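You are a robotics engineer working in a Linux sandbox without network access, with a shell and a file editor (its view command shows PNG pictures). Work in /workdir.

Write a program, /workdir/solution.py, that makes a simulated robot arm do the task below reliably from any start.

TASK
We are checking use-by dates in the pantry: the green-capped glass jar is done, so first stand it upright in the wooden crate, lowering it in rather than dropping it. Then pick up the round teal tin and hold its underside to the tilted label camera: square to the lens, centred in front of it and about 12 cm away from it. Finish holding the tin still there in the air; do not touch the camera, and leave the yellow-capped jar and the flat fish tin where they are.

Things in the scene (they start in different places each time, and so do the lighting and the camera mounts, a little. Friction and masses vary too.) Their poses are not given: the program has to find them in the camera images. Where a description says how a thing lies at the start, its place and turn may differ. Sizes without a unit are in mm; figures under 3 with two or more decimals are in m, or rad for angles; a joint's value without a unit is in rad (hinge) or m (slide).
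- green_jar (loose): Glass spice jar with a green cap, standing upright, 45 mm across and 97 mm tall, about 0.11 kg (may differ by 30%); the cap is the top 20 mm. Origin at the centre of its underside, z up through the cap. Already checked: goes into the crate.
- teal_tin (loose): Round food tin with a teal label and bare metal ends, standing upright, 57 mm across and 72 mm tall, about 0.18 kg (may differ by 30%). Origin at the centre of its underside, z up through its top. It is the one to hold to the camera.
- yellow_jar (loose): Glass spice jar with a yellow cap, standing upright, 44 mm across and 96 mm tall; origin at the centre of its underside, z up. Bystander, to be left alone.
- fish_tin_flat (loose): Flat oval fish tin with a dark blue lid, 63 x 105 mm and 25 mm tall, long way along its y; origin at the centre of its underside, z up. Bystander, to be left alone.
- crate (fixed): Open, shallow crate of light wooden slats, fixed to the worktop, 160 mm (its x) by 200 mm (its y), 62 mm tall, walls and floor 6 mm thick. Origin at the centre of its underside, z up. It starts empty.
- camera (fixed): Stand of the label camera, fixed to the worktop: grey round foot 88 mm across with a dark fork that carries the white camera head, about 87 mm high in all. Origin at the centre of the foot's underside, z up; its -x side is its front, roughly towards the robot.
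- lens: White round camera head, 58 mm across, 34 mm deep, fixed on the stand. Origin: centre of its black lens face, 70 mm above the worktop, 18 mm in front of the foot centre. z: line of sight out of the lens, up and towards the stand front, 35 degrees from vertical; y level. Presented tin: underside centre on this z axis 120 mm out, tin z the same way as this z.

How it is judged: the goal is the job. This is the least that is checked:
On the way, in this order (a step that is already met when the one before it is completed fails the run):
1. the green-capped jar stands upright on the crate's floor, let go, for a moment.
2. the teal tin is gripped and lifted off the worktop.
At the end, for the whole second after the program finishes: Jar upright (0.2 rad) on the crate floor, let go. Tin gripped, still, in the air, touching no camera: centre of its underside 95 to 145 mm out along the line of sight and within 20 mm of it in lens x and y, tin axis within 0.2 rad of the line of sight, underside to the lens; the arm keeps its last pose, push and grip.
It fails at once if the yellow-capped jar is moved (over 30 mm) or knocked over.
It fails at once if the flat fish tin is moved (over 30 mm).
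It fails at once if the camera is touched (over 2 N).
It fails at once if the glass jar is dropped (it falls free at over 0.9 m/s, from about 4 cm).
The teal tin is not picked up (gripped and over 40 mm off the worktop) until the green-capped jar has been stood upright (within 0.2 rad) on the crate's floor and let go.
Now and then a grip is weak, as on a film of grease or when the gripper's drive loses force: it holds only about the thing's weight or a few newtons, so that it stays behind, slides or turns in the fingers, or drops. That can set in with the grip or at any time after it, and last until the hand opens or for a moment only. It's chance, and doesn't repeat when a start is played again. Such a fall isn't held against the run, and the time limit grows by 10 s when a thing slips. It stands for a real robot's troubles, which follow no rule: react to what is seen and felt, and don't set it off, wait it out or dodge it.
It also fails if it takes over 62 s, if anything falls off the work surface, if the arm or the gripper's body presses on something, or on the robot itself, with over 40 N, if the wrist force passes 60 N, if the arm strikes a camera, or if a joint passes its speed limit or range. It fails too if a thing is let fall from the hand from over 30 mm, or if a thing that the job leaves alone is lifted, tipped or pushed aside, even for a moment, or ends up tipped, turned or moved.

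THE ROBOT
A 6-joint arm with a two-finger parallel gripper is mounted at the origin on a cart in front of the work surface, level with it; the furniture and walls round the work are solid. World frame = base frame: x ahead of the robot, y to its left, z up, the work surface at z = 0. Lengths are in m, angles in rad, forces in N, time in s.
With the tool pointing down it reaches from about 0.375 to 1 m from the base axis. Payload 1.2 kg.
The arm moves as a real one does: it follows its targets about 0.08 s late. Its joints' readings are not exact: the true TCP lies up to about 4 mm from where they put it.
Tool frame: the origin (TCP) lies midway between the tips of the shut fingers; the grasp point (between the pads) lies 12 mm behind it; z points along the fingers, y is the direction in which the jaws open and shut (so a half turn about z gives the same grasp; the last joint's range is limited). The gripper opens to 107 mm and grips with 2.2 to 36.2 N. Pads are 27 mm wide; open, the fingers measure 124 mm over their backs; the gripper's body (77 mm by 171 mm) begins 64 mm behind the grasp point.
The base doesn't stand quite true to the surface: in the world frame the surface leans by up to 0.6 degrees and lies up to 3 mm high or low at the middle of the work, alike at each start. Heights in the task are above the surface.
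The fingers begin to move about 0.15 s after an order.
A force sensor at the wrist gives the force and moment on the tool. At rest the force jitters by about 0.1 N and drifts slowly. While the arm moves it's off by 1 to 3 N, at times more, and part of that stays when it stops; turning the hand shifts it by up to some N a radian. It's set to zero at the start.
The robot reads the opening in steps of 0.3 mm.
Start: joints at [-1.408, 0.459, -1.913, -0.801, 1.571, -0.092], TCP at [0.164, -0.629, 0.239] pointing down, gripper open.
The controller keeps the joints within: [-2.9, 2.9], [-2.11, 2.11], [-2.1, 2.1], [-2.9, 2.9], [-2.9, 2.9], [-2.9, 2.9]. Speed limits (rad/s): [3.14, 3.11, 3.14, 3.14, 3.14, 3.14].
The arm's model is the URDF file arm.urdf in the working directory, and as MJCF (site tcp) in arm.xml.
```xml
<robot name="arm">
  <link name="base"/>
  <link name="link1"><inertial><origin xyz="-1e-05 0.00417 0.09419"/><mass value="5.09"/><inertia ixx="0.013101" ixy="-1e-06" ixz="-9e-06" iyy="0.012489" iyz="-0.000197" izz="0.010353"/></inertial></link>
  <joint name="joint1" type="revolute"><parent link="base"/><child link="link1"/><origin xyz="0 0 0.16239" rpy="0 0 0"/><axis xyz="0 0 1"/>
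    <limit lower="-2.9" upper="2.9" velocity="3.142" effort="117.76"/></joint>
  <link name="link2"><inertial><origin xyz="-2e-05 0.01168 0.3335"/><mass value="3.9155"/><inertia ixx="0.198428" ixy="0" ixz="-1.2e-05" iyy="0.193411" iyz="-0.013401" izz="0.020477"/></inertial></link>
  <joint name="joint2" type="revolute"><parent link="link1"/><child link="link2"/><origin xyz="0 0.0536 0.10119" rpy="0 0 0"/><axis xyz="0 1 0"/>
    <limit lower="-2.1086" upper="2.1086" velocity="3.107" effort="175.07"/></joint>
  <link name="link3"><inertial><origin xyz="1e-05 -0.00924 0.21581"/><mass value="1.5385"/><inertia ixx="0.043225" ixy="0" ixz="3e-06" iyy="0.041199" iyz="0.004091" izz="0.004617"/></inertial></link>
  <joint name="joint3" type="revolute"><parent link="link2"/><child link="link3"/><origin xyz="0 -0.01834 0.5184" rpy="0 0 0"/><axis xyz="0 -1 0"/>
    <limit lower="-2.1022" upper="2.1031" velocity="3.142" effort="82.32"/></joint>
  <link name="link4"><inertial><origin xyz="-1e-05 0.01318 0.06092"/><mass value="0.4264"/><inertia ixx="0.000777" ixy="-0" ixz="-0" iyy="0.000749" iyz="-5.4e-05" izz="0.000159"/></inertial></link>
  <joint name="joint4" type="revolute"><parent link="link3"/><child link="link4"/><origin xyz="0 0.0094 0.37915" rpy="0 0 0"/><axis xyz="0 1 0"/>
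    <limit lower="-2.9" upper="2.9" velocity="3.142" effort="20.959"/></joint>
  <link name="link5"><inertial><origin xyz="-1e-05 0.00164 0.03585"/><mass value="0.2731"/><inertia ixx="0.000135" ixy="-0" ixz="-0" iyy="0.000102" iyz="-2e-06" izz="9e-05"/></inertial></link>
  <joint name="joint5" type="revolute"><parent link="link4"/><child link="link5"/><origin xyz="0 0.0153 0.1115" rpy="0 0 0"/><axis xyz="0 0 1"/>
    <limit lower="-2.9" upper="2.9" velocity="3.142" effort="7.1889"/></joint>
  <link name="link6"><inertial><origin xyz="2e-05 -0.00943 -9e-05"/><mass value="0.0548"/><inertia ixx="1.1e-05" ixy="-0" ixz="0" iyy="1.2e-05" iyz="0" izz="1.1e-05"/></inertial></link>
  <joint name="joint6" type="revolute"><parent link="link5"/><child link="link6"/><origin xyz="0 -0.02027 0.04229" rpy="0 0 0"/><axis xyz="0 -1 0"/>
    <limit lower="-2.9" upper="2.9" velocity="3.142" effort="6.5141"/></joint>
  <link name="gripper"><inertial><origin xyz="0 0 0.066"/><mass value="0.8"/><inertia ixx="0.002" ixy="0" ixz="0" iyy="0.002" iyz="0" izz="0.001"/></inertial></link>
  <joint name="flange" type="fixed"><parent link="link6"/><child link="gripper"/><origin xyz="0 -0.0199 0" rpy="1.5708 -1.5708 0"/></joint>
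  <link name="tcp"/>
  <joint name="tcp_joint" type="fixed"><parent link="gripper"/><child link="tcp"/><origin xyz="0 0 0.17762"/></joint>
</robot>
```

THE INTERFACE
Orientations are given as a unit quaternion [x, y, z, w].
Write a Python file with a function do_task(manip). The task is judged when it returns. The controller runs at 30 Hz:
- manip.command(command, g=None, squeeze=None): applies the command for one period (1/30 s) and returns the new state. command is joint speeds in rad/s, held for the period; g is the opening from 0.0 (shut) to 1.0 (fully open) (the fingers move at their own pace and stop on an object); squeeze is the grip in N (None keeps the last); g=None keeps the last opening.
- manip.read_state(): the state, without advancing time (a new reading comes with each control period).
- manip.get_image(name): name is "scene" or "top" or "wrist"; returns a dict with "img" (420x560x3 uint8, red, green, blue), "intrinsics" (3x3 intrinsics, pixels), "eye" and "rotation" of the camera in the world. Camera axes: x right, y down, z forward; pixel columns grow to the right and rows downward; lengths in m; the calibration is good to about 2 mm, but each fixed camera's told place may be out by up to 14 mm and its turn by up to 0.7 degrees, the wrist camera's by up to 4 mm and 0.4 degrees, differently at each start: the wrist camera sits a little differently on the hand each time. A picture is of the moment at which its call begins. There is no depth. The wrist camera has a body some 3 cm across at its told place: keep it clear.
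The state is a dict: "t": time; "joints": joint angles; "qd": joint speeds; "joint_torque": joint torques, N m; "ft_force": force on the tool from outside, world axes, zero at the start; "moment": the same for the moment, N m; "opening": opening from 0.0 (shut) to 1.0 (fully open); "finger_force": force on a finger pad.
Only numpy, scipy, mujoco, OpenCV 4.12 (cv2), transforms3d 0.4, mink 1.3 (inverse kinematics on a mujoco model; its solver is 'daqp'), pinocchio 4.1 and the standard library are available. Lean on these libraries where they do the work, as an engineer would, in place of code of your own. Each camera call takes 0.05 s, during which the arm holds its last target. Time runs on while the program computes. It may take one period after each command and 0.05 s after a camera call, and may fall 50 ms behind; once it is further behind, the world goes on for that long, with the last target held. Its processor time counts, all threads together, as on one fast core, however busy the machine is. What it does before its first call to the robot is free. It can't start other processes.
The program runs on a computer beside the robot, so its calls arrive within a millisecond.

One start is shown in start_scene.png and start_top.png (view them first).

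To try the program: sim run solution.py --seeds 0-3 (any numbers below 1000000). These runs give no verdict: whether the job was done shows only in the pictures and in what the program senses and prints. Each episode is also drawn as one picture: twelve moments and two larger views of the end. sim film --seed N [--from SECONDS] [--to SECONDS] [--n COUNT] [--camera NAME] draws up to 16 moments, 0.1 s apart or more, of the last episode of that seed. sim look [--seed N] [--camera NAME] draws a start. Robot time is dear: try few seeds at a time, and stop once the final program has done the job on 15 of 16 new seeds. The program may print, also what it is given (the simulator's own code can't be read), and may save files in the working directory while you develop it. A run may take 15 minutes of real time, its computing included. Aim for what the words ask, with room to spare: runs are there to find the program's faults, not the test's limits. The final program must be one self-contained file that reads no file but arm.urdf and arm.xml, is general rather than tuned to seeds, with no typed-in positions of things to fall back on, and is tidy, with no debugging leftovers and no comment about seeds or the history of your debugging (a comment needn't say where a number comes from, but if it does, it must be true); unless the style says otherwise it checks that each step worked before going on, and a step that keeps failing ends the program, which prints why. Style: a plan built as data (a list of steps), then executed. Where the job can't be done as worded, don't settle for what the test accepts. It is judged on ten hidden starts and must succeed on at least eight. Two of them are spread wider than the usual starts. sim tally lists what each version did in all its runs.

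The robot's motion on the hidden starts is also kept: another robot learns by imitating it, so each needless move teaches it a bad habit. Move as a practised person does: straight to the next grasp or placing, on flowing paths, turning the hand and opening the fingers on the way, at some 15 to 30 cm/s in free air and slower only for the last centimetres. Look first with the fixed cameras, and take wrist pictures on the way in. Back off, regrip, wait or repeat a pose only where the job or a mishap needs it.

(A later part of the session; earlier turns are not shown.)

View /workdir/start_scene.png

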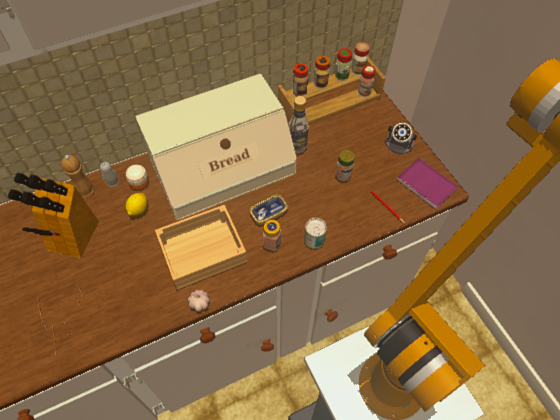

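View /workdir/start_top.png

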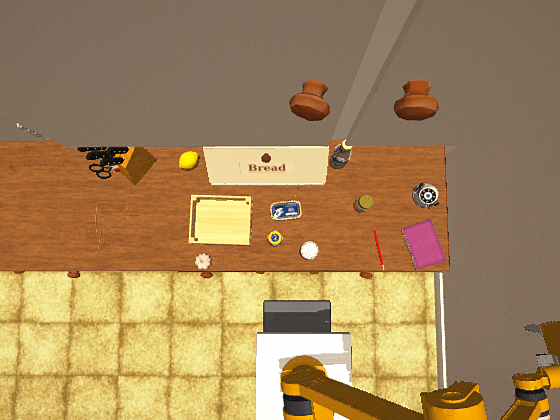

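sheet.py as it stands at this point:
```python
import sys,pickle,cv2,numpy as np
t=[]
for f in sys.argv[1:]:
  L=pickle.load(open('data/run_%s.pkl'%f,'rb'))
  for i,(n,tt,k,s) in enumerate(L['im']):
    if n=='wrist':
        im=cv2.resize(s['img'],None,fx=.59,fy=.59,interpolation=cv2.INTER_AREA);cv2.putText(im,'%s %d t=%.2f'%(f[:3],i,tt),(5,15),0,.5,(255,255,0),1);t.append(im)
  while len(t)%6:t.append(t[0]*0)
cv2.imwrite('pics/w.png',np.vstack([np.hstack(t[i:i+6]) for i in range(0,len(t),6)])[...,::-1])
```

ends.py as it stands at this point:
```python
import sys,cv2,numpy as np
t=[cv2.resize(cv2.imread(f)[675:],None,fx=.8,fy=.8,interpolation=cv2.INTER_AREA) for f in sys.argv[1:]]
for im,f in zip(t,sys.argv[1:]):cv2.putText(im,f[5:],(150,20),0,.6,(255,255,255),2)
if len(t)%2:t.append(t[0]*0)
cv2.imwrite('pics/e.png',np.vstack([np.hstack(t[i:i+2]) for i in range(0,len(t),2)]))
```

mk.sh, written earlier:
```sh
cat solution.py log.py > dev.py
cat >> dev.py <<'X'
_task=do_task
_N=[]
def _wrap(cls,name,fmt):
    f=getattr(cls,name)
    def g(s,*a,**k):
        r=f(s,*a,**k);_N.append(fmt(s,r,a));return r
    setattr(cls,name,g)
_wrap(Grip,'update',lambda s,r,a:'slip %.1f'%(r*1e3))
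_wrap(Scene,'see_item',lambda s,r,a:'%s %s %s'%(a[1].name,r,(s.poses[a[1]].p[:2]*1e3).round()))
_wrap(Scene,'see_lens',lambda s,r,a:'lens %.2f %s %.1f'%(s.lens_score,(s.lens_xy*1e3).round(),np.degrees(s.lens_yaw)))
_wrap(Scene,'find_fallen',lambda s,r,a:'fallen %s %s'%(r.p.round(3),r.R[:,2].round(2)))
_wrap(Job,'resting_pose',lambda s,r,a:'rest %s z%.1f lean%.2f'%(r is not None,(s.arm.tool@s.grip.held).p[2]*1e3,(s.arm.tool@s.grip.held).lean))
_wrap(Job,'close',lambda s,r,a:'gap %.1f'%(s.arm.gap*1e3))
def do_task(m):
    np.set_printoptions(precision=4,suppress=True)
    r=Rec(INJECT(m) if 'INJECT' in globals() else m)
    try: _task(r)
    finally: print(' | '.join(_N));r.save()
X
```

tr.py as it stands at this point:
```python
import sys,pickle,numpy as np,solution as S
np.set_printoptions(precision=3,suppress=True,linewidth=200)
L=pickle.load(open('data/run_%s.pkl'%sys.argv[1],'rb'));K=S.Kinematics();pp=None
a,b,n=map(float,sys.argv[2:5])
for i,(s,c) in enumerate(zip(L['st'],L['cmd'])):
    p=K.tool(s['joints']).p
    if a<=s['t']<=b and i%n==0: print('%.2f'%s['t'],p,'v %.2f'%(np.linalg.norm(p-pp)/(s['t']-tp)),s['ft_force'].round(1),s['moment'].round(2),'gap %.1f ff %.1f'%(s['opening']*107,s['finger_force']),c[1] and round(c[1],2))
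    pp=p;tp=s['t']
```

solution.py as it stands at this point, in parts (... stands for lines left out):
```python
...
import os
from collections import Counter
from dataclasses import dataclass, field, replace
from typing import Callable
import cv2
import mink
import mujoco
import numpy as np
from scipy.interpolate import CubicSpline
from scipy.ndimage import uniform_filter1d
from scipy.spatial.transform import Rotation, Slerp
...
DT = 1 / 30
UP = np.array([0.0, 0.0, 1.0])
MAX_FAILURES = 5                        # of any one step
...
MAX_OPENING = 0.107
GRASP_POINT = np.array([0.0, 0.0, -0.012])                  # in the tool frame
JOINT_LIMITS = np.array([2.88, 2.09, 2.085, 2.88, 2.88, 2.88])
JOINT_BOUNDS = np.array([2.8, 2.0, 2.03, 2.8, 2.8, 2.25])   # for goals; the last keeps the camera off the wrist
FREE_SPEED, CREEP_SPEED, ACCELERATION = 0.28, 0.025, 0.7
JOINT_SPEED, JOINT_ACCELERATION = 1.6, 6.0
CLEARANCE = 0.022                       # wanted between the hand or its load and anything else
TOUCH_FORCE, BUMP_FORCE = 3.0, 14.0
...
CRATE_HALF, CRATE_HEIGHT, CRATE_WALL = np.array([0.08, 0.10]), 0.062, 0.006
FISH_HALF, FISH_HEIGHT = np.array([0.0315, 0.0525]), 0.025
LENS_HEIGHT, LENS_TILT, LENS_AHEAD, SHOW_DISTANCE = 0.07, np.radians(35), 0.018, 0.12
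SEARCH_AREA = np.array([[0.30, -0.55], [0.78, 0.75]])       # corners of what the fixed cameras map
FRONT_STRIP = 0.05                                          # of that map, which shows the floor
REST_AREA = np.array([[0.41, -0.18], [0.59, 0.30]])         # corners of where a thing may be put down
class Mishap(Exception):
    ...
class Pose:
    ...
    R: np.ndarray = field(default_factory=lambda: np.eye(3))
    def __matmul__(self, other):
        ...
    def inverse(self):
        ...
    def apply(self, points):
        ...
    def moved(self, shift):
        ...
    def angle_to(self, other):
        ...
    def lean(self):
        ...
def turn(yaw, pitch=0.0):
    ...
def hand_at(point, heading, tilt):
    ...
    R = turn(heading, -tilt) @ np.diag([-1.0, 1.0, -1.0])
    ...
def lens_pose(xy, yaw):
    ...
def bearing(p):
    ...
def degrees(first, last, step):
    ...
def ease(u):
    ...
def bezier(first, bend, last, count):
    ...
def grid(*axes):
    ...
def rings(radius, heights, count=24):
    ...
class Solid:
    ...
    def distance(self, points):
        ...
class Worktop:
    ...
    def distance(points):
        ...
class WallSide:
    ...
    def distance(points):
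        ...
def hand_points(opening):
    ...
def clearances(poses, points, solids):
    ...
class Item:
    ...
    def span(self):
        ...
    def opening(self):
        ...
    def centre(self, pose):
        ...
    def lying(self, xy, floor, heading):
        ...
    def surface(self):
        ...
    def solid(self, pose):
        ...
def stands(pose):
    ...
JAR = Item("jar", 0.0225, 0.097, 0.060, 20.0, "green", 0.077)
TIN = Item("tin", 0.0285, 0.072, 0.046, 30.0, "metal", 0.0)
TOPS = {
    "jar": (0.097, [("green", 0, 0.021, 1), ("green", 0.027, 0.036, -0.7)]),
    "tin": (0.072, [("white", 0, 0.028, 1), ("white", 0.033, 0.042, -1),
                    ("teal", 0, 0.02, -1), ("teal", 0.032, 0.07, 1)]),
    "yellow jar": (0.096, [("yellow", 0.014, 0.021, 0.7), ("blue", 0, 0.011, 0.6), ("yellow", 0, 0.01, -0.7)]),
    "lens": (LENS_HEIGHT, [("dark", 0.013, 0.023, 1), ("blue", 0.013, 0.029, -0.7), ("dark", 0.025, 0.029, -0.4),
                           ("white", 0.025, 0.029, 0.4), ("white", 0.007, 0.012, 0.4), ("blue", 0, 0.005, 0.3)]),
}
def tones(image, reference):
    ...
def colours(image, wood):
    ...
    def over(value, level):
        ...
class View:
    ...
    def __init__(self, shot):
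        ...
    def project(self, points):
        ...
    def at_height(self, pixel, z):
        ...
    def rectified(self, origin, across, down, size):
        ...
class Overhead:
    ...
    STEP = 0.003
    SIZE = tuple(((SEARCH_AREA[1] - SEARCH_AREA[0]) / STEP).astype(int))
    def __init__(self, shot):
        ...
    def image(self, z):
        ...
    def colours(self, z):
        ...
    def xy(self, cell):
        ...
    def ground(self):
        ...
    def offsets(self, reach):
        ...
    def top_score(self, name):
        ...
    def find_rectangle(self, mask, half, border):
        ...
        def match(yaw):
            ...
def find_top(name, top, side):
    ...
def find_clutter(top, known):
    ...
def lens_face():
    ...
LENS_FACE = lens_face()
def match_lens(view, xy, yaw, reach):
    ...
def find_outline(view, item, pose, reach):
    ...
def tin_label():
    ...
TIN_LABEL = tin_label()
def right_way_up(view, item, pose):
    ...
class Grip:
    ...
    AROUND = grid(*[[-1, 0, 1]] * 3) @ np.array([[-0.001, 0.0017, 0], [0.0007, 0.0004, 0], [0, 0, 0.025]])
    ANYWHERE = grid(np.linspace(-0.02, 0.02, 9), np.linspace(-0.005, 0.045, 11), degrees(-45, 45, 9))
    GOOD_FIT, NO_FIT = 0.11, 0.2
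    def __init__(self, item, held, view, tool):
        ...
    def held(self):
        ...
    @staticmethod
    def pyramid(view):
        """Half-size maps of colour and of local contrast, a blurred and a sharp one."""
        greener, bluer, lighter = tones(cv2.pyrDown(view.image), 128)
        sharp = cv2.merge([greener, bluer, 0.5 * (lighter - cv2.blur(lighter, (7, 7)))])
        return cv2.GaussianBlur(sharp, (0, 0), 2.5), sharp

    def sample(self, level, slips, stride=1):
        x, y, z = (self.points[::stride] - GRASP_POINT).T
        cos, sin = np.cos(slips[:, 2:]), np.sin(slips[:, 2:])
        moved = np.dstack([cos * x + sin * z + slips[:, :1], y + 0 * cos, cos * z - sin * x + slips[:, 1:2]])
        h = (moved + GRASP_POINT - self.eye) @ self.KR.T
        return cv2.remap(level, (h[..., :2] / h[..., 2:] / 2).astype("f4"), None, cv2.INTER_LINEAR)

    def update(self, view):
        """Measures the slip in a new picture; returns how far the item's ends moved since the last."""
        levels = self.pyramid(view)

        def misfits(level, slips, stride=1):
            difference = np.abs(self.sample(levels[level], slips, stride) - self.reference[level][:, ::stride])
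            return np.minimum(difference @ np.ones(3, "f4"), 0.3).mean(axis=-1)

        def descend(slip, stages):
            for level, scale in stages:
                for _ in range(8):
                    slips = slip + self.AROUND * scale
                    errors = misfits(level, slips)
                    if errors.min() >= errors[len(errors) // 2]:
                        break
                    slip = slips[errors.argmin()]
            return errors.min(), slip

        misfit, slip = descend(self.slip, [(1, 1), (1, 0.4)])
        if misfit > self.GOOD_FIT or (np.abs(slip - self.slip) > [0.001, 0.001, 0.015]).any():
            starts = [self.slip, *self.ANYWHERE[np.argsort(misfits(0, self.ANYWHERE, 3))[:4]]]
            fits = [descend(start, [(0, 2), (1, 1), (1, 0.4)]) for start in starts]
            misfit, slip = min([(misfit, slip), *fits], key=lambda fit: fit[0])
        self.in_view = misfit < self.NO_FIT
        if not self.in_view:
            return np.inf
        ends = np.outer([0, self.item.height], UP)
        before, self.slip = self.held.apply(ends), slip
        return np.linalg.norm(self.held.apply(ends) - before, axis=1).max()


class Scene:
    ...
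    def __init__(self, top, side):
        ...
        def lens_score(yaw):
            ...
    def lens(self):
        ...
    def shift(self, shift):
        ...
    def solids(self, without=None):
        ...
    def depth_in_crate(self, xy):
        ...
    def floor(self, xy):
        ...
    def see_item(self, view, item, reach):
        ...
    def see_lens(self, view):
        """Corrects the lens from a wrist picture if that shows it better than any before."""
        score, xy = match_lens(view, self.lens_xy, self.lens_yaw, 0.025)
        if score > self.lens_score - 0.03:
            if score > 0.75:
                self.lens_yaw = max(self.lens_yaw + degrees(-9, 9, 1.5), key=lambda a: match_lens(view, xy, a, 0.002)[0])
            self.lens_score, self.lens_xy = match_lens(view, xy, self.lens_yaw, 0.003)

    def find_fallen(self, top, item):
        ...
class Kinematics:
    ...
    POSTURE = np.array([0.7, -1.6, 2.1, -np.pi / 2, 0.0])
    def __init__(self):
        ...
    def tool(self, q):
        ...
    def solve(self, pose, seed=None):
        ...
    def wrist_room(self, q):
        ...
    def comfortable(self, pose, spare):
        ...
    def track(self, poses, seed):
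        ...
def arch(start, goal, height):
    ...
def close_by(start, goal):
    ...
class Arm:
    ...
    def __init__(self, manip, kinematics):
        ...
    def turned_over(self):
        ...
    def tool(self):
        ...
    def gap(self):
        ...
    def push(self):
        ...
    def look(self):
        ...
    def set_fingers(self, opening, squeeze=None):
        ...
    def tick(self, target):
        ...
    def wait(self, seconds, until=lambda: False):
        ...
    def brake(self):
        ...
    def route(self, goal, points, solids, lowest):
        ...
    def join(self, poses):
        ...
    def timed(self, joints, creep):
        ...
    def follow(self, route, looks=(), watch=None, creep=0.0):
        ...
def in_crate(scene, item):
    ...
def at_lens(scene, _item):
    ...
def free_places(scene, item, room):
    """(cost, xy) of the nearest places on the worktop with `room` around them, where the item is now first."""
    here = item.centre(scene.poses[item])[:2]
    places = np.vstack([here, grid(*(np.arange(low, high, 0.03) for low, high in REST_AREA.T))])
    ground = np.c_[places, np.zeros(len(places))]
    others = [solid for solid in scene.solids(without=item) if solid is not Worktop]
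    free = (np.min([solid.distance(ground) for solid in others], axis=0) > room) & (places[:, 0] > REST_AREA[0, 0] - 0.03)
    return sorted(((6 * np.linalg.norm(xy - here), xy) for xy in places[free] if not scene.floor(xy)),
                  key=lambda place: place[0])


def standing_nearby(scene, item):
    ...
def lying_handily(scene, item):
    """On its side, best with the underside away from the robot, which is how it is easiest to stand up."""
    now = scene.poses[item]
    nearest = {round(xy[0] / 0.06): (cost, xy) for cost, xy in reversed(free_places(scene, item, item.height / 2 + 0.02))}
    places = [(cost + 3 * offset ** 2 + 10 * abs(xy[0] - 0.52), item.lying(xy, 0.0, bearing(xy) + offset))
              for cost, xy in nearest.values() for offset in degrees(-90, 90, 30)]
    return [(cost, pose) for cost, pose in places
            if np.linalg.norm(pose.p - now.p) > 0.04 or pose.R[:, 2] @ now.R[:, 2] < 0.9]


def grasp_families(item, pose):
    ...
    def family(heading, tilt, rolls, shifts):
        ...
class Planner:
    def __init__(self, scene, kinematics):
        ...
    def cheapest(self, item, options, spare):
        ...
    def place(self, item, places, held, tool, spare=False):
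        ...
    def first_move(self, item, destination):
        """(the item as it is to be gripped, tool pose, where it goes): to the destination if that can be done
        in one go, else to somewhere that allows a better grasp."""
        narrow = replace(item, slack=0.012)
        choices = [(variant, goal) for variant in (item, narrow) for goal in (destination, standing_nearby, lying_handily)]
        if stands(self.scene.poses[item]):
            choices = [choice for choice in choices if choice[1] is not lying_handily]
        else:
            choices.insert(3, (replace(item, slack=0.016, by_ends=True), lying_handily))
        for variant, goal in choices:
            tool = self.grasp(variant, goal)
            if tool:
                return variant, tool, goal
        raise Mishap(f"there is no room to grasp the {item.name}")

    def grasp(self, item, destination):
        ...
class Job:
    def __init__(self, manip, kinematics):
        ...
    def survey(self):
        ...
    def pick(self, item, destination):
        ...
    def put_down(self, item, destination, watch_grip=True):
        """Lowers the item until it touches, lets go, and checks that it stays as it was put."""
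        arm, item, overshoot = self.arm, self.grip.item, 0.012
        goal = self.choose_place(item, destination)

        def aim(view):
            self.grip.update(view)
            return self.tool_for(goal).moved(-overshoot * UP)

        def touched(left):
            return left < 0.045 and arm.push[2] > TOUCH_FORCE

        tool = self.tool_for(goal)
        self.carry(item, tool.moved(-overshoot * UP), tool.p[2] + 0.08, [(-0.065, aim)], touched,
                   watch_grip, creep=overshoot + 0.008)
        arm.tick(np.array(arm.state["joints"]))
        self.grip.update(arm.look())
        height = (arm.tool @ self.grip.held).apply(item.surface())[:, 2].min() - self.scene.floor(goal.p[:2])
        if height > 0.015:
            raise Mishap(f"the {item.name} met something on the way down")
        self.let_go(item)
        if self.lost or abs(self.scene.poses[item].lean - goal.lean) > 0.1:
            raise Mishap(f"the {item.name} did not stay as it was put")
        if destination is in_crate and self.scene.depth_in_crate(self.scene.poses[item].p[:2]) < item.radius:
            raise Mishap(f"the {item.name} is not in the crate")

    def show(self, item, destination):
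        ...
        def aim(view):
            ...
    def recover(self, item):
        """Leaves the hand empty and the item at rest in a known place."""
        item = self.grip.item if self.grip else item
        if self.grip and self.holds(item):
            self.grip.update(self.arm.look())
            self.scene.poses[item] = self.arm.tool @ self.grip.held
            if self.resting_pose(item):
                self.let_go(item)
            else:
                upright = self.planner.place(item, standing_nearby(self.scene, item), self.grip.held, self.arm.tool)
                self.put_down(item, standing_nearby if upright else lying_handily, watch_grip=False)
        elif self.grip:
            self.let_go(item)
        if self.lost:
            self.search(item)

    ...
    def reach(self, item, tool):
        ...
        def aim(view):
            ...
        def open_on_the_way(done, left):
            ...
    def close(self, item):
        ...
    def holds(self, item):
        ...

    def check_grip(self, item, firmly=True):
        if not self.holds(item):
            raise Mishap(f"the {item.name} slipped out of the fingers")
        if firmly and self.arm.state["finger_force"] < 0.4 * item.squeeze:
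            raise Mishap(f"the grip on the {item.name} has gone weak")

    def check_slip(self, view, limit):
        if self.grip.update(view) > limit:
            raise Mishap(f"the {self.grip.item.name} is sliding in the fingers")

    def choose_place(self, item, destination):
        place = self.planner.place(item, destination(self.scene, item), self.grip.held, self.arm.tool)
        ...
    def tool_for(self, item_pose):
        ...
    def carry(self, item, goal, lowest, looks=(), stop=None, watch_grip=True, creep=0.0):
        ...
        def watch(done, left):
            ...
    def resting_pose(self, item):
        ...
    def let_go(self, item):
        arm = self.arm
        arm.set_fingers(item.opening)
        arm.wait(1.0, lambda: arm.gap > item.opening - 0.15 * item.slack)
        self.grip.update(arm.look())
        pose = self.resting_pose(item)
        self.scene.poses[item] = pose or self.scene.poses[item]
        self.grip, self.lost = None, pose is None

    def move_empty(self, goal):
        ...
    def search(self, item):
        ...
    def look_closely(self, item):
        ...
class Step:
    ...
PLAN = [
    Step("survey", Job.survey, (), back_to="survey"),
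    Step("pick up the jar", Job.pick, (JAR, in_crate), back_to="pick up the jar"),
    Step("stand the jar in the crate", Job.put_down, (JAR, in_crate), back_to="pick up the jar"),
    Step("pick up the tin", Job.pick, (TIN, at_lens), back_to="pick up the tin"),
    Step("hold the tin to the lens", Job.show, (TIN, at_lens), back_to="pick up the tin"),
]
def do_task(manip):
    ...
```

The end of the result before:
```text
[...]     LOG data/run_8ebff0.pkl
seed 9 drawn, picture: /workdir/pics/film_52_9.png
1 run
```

```bash
cd /workdir; python3 sheet.py 8ebff0; python3 ends.py pics/film_51_0.png pics/film_52_9.png; python3 tr.py 8ebff0 21.2 22.2 2;python3 tr.py 8ebff0 44.3 45.2 2
```

View /workdir/pics/w.png

View /workdir/pics/e.png

```text
21.25 [0.583 0.32  0.021] v 0.00 [-3.2  1.2  9.2] [0.19 0.41 0.01] gap 72.9 ff 0.0 0.0
21.32 [0.583 0.32  0.021] v 0.00 [-3.   1.2  9.1] [0.17 0.4  0.01] gap 72.1 ff 0.0 0.0
21.38 [0.583 0.32  0.021] v 0.00 [-3.2  0.8  8.9] [ 0.15  0.39 -0.  ] gap 63.0 ff 0.0 0.0
21.45 [0.583 0.32  0.021] v 0.00 [-3.   0.9  9.1] [ 0.16  0.38 -0.  ] gap 50.3 ff 0.0 0.0
21.52 [0.583 0.32  0.021] v 0.00 [-2.   0.3  8.7] [ 0.08  0.29 -0.01] gap 43.2 ff 20.0 0.0
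21.58 [0.583 0.32  0.021] v 0.00 [-1.9  0.4  8.8] [ 0.08  0.29 -0.01] gap 43.2 ff 20.0 0.0
21.70 [0.583 0.32  0.021] v 0.00 [-0.1  1.5  9.6] [0.22 0.06 0.08] gap 43.0 ff 11.2 0.0
21.77 [0.583 0.32  0.021] v 0.00 [-1.1  1.1  6.6] [ 0.16  0.26 -0.02] gap 43.0 ff 5.5 0.0
21.88 [0.583 0.32  0.021] v 0.00 [-1.   1.2  6.4] [ 0.18  0.25 -0.01] gap 43.0 ff 5.2 0.68
21.95 [0.583 0.32  0.021] v 0.00 [-0.9  1.1  6.3] [ 0.17  0.25 -0.01] gap 43.0 ff 5.2 0.68
22.02 [0.583 0.32  0.021] v 0.00 [-0.8  1.1  6.6] [0.21 0.17 0.02] gap 47.5 ff 0.0 0.68
22.08 [0.583 0.32  0.021] v 0.00 [-0.7  1.4  6.8] [0.2  0.17 0.02] gap 59.1 ff 0.0 0.68
22.15 [0.583 0.32  0.021] v 0.00 [-0.7  1.5  6.7] [0.2  0.17 0.01] gap 69.2 ff 0.0 0.68
44.35 [0.534 0.465 0.055] v 0.02 [-0.9 -1.3 -0.8] [-0.18  0.14 -0.02] gap 72.9 ff 0.0 0.68
44.42 [0.534 0.465 0.055] v 0.00 [-1.1 -1.4 -0.3] [-0.15  0.13 -0.02] gap 72.9 ff 0.0 0.0
44.48 [0.534 0.465 0.055] v 0.00 [-1.1 -1.4 -0.4] [-0.17  0.14 -0.02] gap 72.9 ff 0.0 0.0
44.55 [0.534 0.466 0.055] v 0.00 [-1.  -1.4 -0.2] [-0.16  0.13 -0.02] gap 68.4 ff 0.0 0.0
44.62 [0.534 0.466 0.055] v 0.00 [-1.1 -1.3 -0.4] [-0.17  0.13 -0.02] gap 56.8 ff 0.0 0.0
44.68 [0.534 0.466 0.055] v 0.00 [-2.1 -1.1 -0.1] [-0.13  0.3   0.03] gap 44.4 ff 20.4 0.0
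44.75 [0.534 0.466 0.055] v 0.00 [-1.1 -1.2 -0.2] [-0.11  0.14 -0.01] gap 44.4 ff 20.0 0.0
44.87 [0.534 0.466 0.055] v 0.00 [-1.  -1.2 -0.4] [-0.14  0.16 -0.04] gap 44.4 ff 14.9 0.0
44.93 [0.534 0.466 0.055] v 0.00 [-0.9 -1.5 -0.1] [-0.14  0.14 -0.03] gap 43.8 ff 3.8 0.0
45.05 [0.534 0.466 0.055] v 0.00 [-1.2 -1.1 -0.2] [-0.13  0.16 -0.02] gap 44.1 ff 3.4 0.68
45.12 [0.534 0.466 0.055] v 0.00 [-1.3 -1.2 -0.1] [-0.13  0.16 -0.01] gap 44.1 ff 3.4 0.68
45.18 [0.534 0.466 0.055] v 0.00 [-1.  -1.6 -0.5] [-0.17  0.14 -0.01] gap 48.6 ff 0.0 0.68
```

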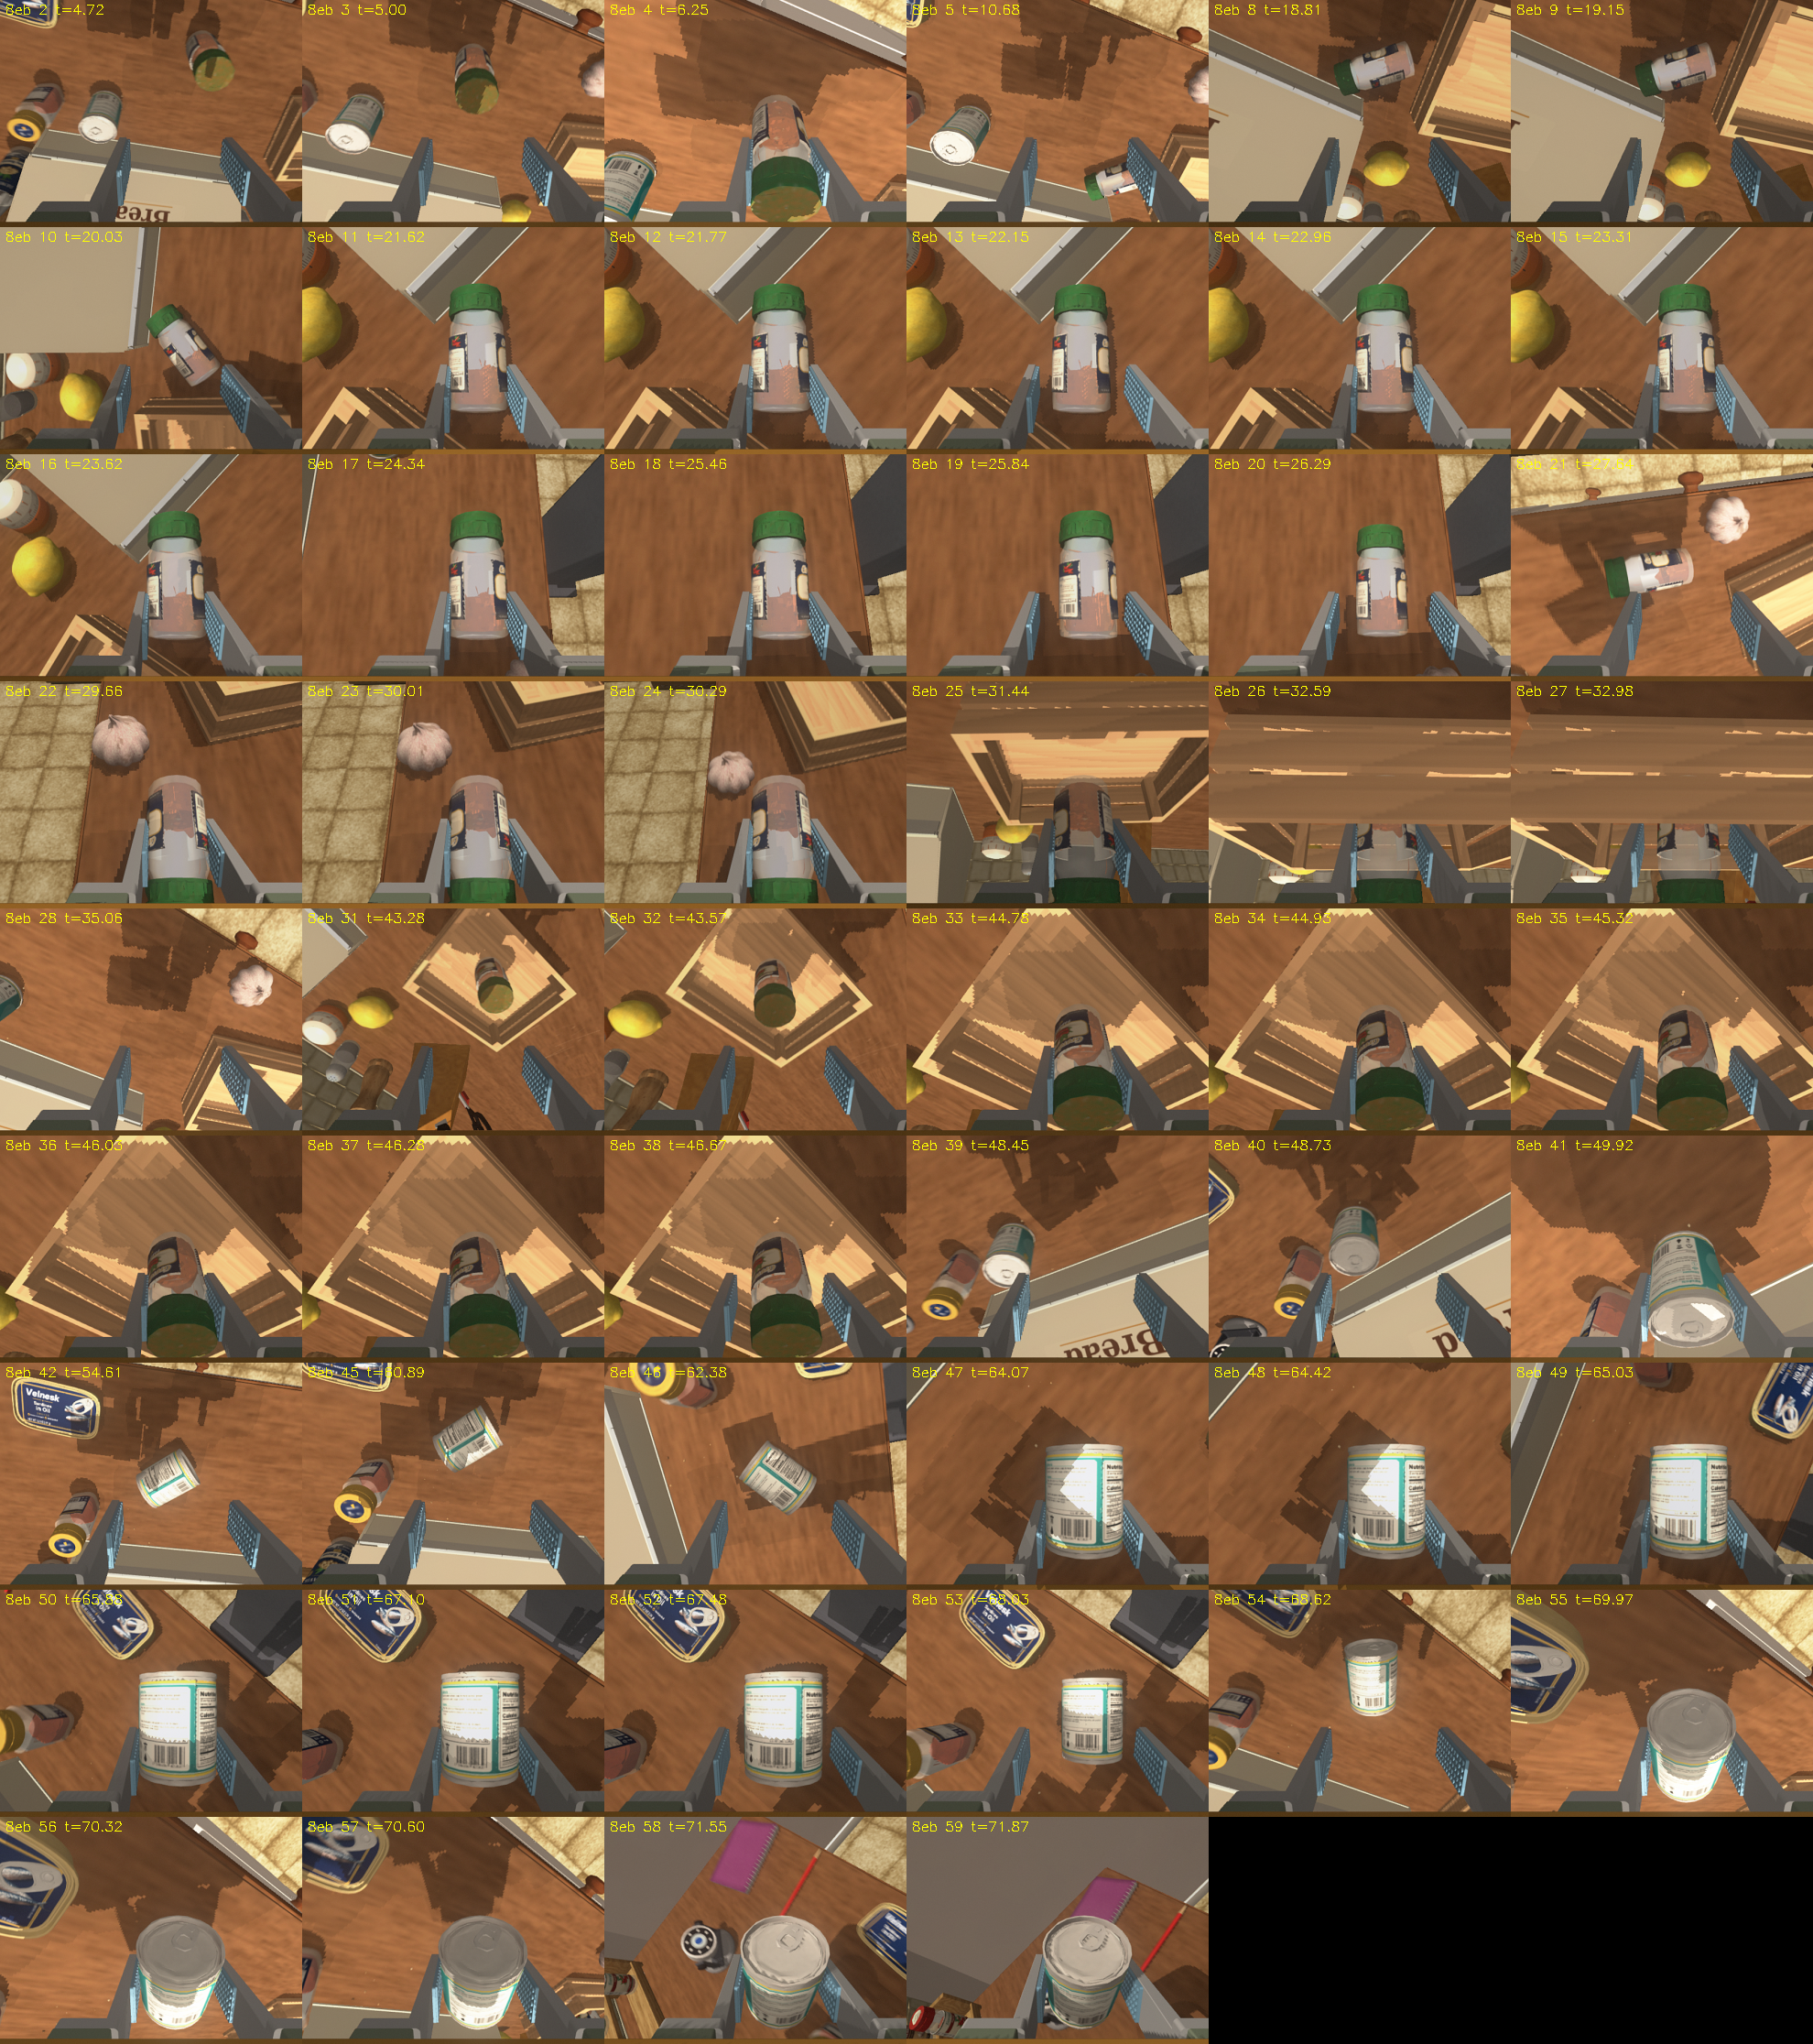

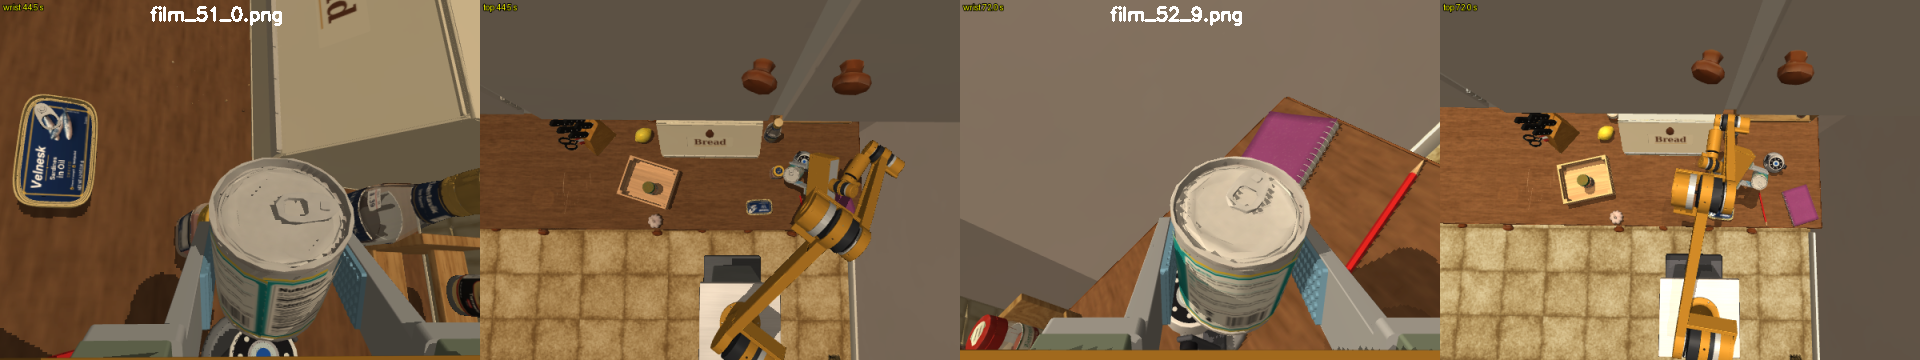

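```bash
cd /workdir; python3 - <<'E'
s=open('solution.py').read()
def rep(a,b):
    global s
    assert s.count(a)>=1,a
    s=s.replace(a,b)
rep('''    def sample(self, level, slips, stride=1):
        x, y, z = (self.points[::stride] - GRASP_POINT).T''','''    def sample(self, level, slips, used=slice(None)):
        x, y, z = (self.points[used] - GRASP_POINT).T''')
rep('''    def update(self, view):
        """Measures the slip in a new picture; returns how far the item's ends moved since the last."""
        levels = self.pyramid(view)

        def misfits(level, slips, stride=1):
            difference = np.abs(self.sample(levels[level], slips, stride) - self.reference[level][:, ::stride])
''','''    def update(self, view, tool, crate):
        """Measures the slip in a new picture; returns how far the item's ends moved since the last."""
        levels = self.pyramid(view)
        sight_lines = tool.apply(np.linspace((self.held @ self.first_held.inverse()).apply(self.points), self.eye, 20))
        unhidden = np.flatnonzero(crate.distance(sight_lines).min(axis=0) > 0.006)
        if len(unhidden) < 30:
            unhidden = np.arange(len(self.points))

        def misfits(level, slips, stride=1):
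            used = unhidden[::stride]
            difference = np.abs(self.sample(levels[level], slips, used) - self.reference[level][:, used])
''')
rep("self.grip.update(view)","self.see_grip(view)");rep("self.grip.update(arm.look())","self.see_grip(arm.look())");rep("self.grip.update(self.arm.look())","self.see_grip(self.arm.look())")
rep('''    def check_slip(''','''    def see_grip(self, view):
        return self.grip.update(view, self.arm.kin.tool(self.arm.state["joints"]), self.scene.fixtures["crate"])

    def check_slip(''')
rep("pose or self.scene.poses[item]","pose or arm.tool @ self.grip.held")
open('solution.py','w').write(s)
import solution as S,pickle,numpy as np
K=S.Kinematics()
L=pickle.load(open('data/run_8ebff0.pkl','rb'));I=L['im'];sc=S.Scene(S.Overhead(I[0][3]),S.Overhead(I[1][3]));sc.see_item(S.View(I[2][3]),S.JAR,.04)
T=lambda i:K.tool(L['st'][I[i][2]-1]['joints'])
v=S.View(I[22][3]);held=T(26).inverse()@S.Pose(np.r_[T(26).apply(S.GRASP_POINT)[:2],.0065])
g=S.Grip(S.JAR,held,v,T(22))
for i in range(23,28): print(g.update(S.View(I[i][3]),T(i),sc.fixtures['crate']),g.slip)
E
python3 -m pyflakes solution.py 2>/dev/null; awk 'length>120{print FILENAME":"FNR": "length}' solution.py; wc -l solution.py; sed -n '/^class Job/,$p' solution.py
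```

```text
0.0 [0. 0. 0.]
0.0 [0. 0. 0.]
0.0012641822228032736 [ 0.0004  -0.00068  0.01   ]
0.0030787035587118363 [ 0.00132    -0.00216     0.03792037]
0.0015973465041225422 [ 0.00062    -0.00256     0.01292037]
solution.py:589: 121
solution.py:851: 122
solution.py:864: 122
solution.py:929: 123
1200 solution.py
class Job:
    def __init__(self, manip, kinematics):
        self.arm = Arm(manip, kinematics)
        self.scene = self.planner = None
        self.grip = None                # set while an item is believed to be in the hand
        self.lost = False               # set while an item is not known to be where the scene has it

    def survey(self):
        """Maps the scene from the fixed cameras."""
        self.scene = Scene(*(Overhead(self.arm.manip.get_image(name)) for name in ("top", "scene")))
        self.planner = Planner(self.scene, self.arm.kin)

    def pick(self, item, destination):
        """Grips the item so that it can be taken to the destination; a fallen one may need two goes."""
        item, tool, goal = self.planner.first_move(item, destination)
        self.reach(item, tool)
        self.close(item)
        if goal is not destination:
            self.put_down(item, goal)
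            raise Mishap(f"the {item.name} had to be put down for a better grasp")

    def put_down(self, item, destination, watch_grip=True):
        """Lowers the item until it touches, lets go, and checks that it stays as it was put."""
        arm, item, overshoot = self.arm, self.grip.item, 0.012
        goal = self.choose_place(item, destination)

        def aim(view):
            self.see_grip(view)
            return self.tool_for(goal).moved(-overshoot * UP)

        def touched(left):
            return left < 0.045 and arm.push[2] > TOUCH_FORCE

        tool = self.tool_for(goal)
        self.carry(item, tool.moved(-overshoot * UP), tool.p[2] + 0.08, [(-0.065, aim)], touched,
                   watch_grip, creep=overshoot + 0.008)
        arm.tick(np.array(arm.state["joints"]))
        self.see_grip(arm.look())
        height = (arm.tool @ self.grip.held).apply(item.surface())[:, 2].min() - self.scene.floor(goal.p[:2])
        if height > 0.015:
            raise Mishap(f"the {item.name} met something on the way down")
        self.let_go(item)
        if self.lost or abs(self.scene.poses[item].lean - goal.lean) > 0.1:
            raise Mishap(f"the {item.name} did not stay as it was put")
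        if destination is in_crate and self.scene.depth_in_crate(self.scene.poses[item].p[:2]) < item.radius:
            raise Mishap(f"the {item.name} is not in the crate")

    def show(self, item, destination):
        """Holds the item to the lens, and checks that it is in place and stays there."""
        arm, scene = self.arm, self.scene
        from_lens = scene.lens.inverse() @ self.choose_place(item, destination)

        def aim(view):
            self.check_slip(view, 0.008)
            scene.see_lens(view)
            return self.tool_for(scene.lens @ from_lens)

        self.carry(item, self.tool_for(scene.lens @ from_lens), arm.tool.p[2] + 0.07, [(-0.05, aim), (-0.12, aim)])
        for _ in range(3):
            arm.wait(0.1)
            goal = aim(arm.look())
            if np.linalg.norm(goal.p - arm.tool.p) < 0.007 and goal.angle_to(arm.tool) < 0.07:
                break
            self.carry(item, goal, 0.0, watch_grip=False)
        else:
            raise Mishap(f"the {item.name} does not come to rest in front of the lens")
        arm.wait(0.4)
        self.check_grip(item)
        self.check_slip(arm.look(), 0.002)

    def recover(self, item):
        """Leaves the hand empty and the item at rest in a known place."""
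        item = self.grip.item if self.grip else item
        if self.grip and self.holds(item):
            self.see_grip(self.arm.look())
            self.scene.poses[item] = self.arm.tool @ self.grip.held
            if self.resting_pose(item):
                self.let_go(item)
            else:
                upright = self.planner.place(item, standing_nearby(self.scene, item), self.grip.held, self.arm.tool)
                self.put_down(item, standing_nearby if upright else lying_handily, watch_grip=False)
        elif self.grip:
            self.let_go(item)
        if self.lost:
            self.search(item)

    # Parts of steps

    def reach(self, item, tool):
        """Brings the open fingers round the item, correcting by wrist pictures on the way in."""
        arm, scene = self.arm, self.scene
        held, seen = tool.inverse() @ scene.poses[item], []

        def aim(view):
            seen.append(scene.see_item(view, item, 0.015 if any(seen) else 0.04))
            if len(seen) == 2 and not any(seen):
                raise Mishap(f"the {item.name} is not where it was expected")
            return scene.poses[item] @ held.inverse()

        def open_on_the_way(done, left):
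            if left < 0.3 and done > min(0.06, left):
                arm.set_fingers(item.opening)

        route = arm.route(tool, hand_points(item.opening), scene.solids(), item.solid(scene.poses[item]).height + 0.07)
        self.lost = True                # until the fingers have found it
        arm.follow(route, [] if close_by(arm.tool, tool) else [(-0.16, aim), (-0.095, aim)], open_on_the_way)

    def close(self, item):
        arm = self.arm
        arm.set_fingers(0.0, item.squeeze)
        arm.wait(0.8, lambda: arm.state["finger_force"] > 0.8 * item.squeeze)
        arm.wait(0.1)
        if not self.holds(item):
            raise Mishap(f"the fingers missed the {item.name}")
        self.grip, self.lost = Grip(item, arm.tool.inverse() @ self.scene.poses[item], arm.look(), arm.tool), False
        self.check_grip(item)

    def holds(self, item):
        return abs(self.arm.gap - item.span) < 0.008

    def check_grip(self, item, firmly=True):
        if not self.holds(item):
            raise Mishap(f"the {item.name} slipped out of the fingers")
        if firmly and self.arm.state["finger_force"] < 0.4 * item.squeeze:
            raise Mishap(f"the grip on the {item.name} has gone weak")

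    def see_grip(self, view):
        return self.grip.update(view, self.arm.kin.tool(self.arm.state["joints"]), self.scene.fixtures["crate"])

    def check_slip(self, view, limit):
        if self.see_grip(view) > limit:
            raise Mishap(f"the {self.grip.item.name} is sliding in the fingers")

    def choose_place(self, item, destination):
        place = self.planner.place(item, destination(self.scene, item), self.grip.held, self.arm.tool)
        if not place:
            raise Mishap(f"the {item.name} cannot be placed as it is held")
        return place[2]

    def tool_for(self, item_pose):
        return item_pose @ self.grip.held.inverse()

    def carry(self, item, goal, lowest, looks=(), stop=None, watch_grip=True, creep=0.0):
        """Takes the item to the tool pose `goal`, or until `stop(path left)`, minding the grip."""
        def watch(done, left):
            # Once on its way to being put down, an item is better off there than turned back.
            self.check_grip(item, firmly=watch_grip and (stop is None or done < 0.07))
            return stop and stop(left)

        if watch_grip:
            looks = [(0.015, lambda view: self.check_slip(view, 0.003)), *looks,
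                     (0.07, lambda view: self.check_slip(view, 0.005))]
        points = np.vstack([hand_points(item.span), self.grip.held.apply(item.surface())])
        self.arm.follow(self.arm.route(goal, points, self.scene.solids(without=item), lowest), looks, watch, creep)

    def resting_pose(self, item):
        """The item's pose if the last picture of it between the fingers has it flat on a surface, else None."""
        pose = self.arm.tool @ self.grip.held
        xy = item.centre(pose)[:2]
        floor = self.scene.floor(xy)
        rest = Pose(np.r_[xy, floor]) if stands(pose) else item.lying(xy, floor, bearing(-pose.R[:, 2]))
        flat = abs(pose.lean - rest.lean) < 0.15 and abs(pose.p[2] - rest.p[2]) < 0.01
        return rest if flat and self.grip.in_view else None

    def let_go(self, item):
        arm = self.arm
        arm.set_fingers(item.opening)
        arm.wait(1.0, lambda: arm.gap > item.opening - 0.15 * item.slack)
        self.see_grip(arm.look())
        pose = self.resting_pose(item)
        self.scene.poses[item] = pose or arm.tool @ self.grip.held
        self.grip, self.lost = None, pose is None

    def move_empty(self, goal):
        arm = self.arm
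        arm.follow(arm.route(goal, hand_points(arm.gap), self.scene.solids(), 0.18))
        arm.wait(0.15)

    def search(self, item):
        """Finds the item again, if need be by swinging out of the top camera's view."""
        arm, scene = self.arm, self.scene
        arm.set_fingers(item.opening)
        arm.wait(0.5, lambda: arm.gap > item.opening - 0.005)
        if stands(scene.poses[item]) or not self.look_closely(item):
            self.move_empty(hand_at(turn(-1.0) @ [0.52, 0, 0.24], -1.0, 0.3))
            for _ in range(8):          # until it has stopped rolling
                before = item.centre(scene.poses[item])
                scene.poses[item] = scene.find_fallen(Overhead(arm.manip.get_image("top")), item)
                if np.linalg.norm(item.centre(scene.poses[item]) - before) < 0.005:
                    break
                arm.wait(0.3)
            if not (stands(scene.poses[item]) or self.look_closely(item)):
                raise Mishap(f"the fallen {item.name} cannot be made out")
        self.lost = False

    def look_closely(self, item):
        """Measures from just above how a fallen item lies and which end is its top; False if it is not there."""
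        pose = self.scene.poses[item]
        xy = item.centre(pose)[:2]
        self.move_empty(hand_at(np.r_[1.04 * xy, 0.17], bearing(xy), 0.2))
        view, floor = self.arm.look(), self.scene.floor(xy)
        score, pose = max((find_outline(view, item, item.lying(xy, floor, heading), 0.03)
                           for heading in bearing(-pose.R[:, 2]) + degrees(-18, 18, 3)), key=lambda fit: fit[0])
        if score < 0.4:
            return False
        turned = item.lying(item.centre(pose)[:2], floor, bearing(pose.R[:, 2]))
        self.scene.poses[item] = pose if right_way_up(view, item, pose) > 0 else turned
        return True


# ---------------------------------------------------------------- the plan

@dataclass(frozen=True)
class Step:
    name: str
    action: Callable
    arguments: tuple                    # the item that the step handles comes first
    back_to: str                        # the step to resume from after a mishap


PLAN = [
    Step("survey", Job.survey, (), back_to="survey"),
    Step("pick up the jar", Job.pick, (JAR, in_crate), back_to="pick up the jar"),
    Step("stand the jar in the crate", Job.put_down, (JAR, in_crate), back_to="pick up the jar"),
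    Step("pick up the tin", Job.pick, (TIN, at_lens), back_to="pick up the tin"),
    Step("hold the tin to the lens", Job.show, (TIN, at_lens), back_to="pick up the tin"),
]


def do_task(manip):
    job = Job(manip, Kinematics())
    steps, failures = list(PLAN), Counter()
    while steps:
        step = steps.pop(0)
        try:
            step.action(job, *step.arguments)
        except Mishap as mishap:
            job.arm.brake()
            failures[step.name] += 1
            print(f"{job.arm.state['t']:.1f} s, {step.name}: {mishap}")
            if failures[step.name] == MAX_FAILURES:
                print(f"Giving up: '{step.name}' failed {MAX_FAILURES} times.")
                return
            steps = PLAN[[planned.name for planned in PLAN].index(step.back_to):]
            if step.arguments:
                steps.insert(0, Step("recover", Job.recover, step.arguments[:1], step.back_to))
    print(f"{job.arm.state['t']:.1f} s: done")
```

```bash
cd /workdir; python3 - <<'E'
s=open('solution.py').read()
def rep(a,b):
    global s
    assert s.count(a)>=1,a
    s=s.replace(a,b)
rep('''        def open_on_the_way(done, left):
            if left < 0.3 and done > min(0.06, left):''','''        def work_fingers(done, left):
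            if left < 0.002:            # the fingers answer late enough for the arm to arrive first
                arm.set_fingers(0.0, item.squeeze)
            elif left < 0.3 and done > min(0.06, left):''')
rep("aim)], open_on_the_way)","aim)], work_fingers)")
rep('''        arm = self.arm
        arm.set_fingers(0.0, item.squeeze)
        arm.wait(0.8''','''        """Waits for the closing fingers to press on the item."""
        arm = self.arm
        arm.wait(0.8''')
rep("def close(self","def grip_item(self");rep("self.close(item)","self.grip_item(item)")
rep("Brings the open fingers round the item, correcting by wrist pictures on the way in.","Brings the fingers round the item, correcting by wrist pictures on the way in, and starts to close.")
rep('''                self.lens_yaw = max(self.lens_yaw + degrees(-9, 9, 1.5), key=lambda a: match_lens(view, xy, a, 0.002)[0])''','''                yaws = self.lens_yaw + degrees(-9, 9, 1.5)
                self.lens_yaw = max(yaws, key=lambda yaw: match_lens(view, xy, yaw, 0.002)[0])''')
rep('''    free = (np.min([solid.distance(ground) for solid in others], axis=0) > room) & (places[:, 0] > REST_AREA[0, 0] - 0.03)''','''    free = np.min([solid.distance(ground) for solid in others], axis=0) > room
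    free &= places[:, 0] > REST_AREA[0, 0] - 0.03''')
rep('''    nearest = {round(xy[0] / 0.06): (cost, xy) for cost, xy in reversed(free_places(scene, item, item.height / 2 + 0.02))}''','''    free = free_places(scene, item, item.height / 2 + 0.02)
    nearest = {round(xy[0] / 0.06): (cost, xy) for cost, xy in reversed(free)}      # one in each strip across''')
rep('''        choices = [(variant, goal) for variant in (item, narrow) for goal in (destination, standing_nearby, lying_handily)]
        if stands(self.scene.poses[item]):
            choices = [choice for choice in choices if choice[1] is not lying_handily]
        else:
''','''        standing = stands(self.scene.poses[item])
        goals = [destination, standing_nearby] + ([] if standing else [lying_handily])
        choices = [(variant, goal) for variant in (item, narrow) for goal in goals]
        if not standing:
''')
open('solution.py','w').write(s)
import solution as S,pickle,numpy as np
K=S.Kinematics()
for f in '252ad9 13ff07 3f9e7d aa166f 99730e 6236de 45f392 abcf96 f9e072 670296 fcae90 84940b'.split():
    L=pickle.load(open('data/run_%s.pkl'%f,'rb'));st=L['st'];F=np.array([s['ft_force'] for s in st]);P=np.array([K.tool(s['joints']).p for s in st])
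    push=np.array([F[i]-np.median(F[max(0,i-13):i+1],0) for i in range(len(F))])
    rel=[i for i in range(1,len(st)) if L['cmd'][i][1] and L['cmd'][i-1][1]==0 and P[i,1]>.2][0]
    idx=[i for i in range(rel-45,rel) if .002<P[i,2]-P[rel,2]<.045]
    print(f,'false touch max %.1f'%push[idx,2].max(),'touch %.1f'%push[rel-3:rel+3,2].max(),'free max %.1f'%np.linalg.norm(np.delete(push,range(rel-4,rel+14),0),axis=1).max())
E
sed -i "s/_wrap(Job,'close'/_wrap(Job,'grip_item'/" mk.sh; awk 'length>120{print FILENAME":"FNR": "length}' solution.py
```

```text
252ad9 false touch max 0.3 touch 12.8 free max 3.7
13ff07 false touch max 0.5 touch 17.0 free max 4.5
3f9e7d false touch max 0.4 touch 15.0 free max 4.5
aa166f false touch max 0.7 touch 12.8 free max 3.6
99730e false touch max 0.9 touch 12.0 free max 3.8
6236de false touch max 0.8 touch 18.0 free max 3.5
45f392 false touch max 0.4 touch 14.2 free max 3.3
abcf96 false touch max 0.4 touch 12.7 free max 4.0
f9e072 false touch max 0.5 touch 14.4 free max 11.2
670296 false touch max 0.5 touch 17.1 free max 4.5
fcae90 false touch max 1.1 touch 15.0 free max 3.5
84940b false touch max 0.4 touch 19.6 free max 4.3
```

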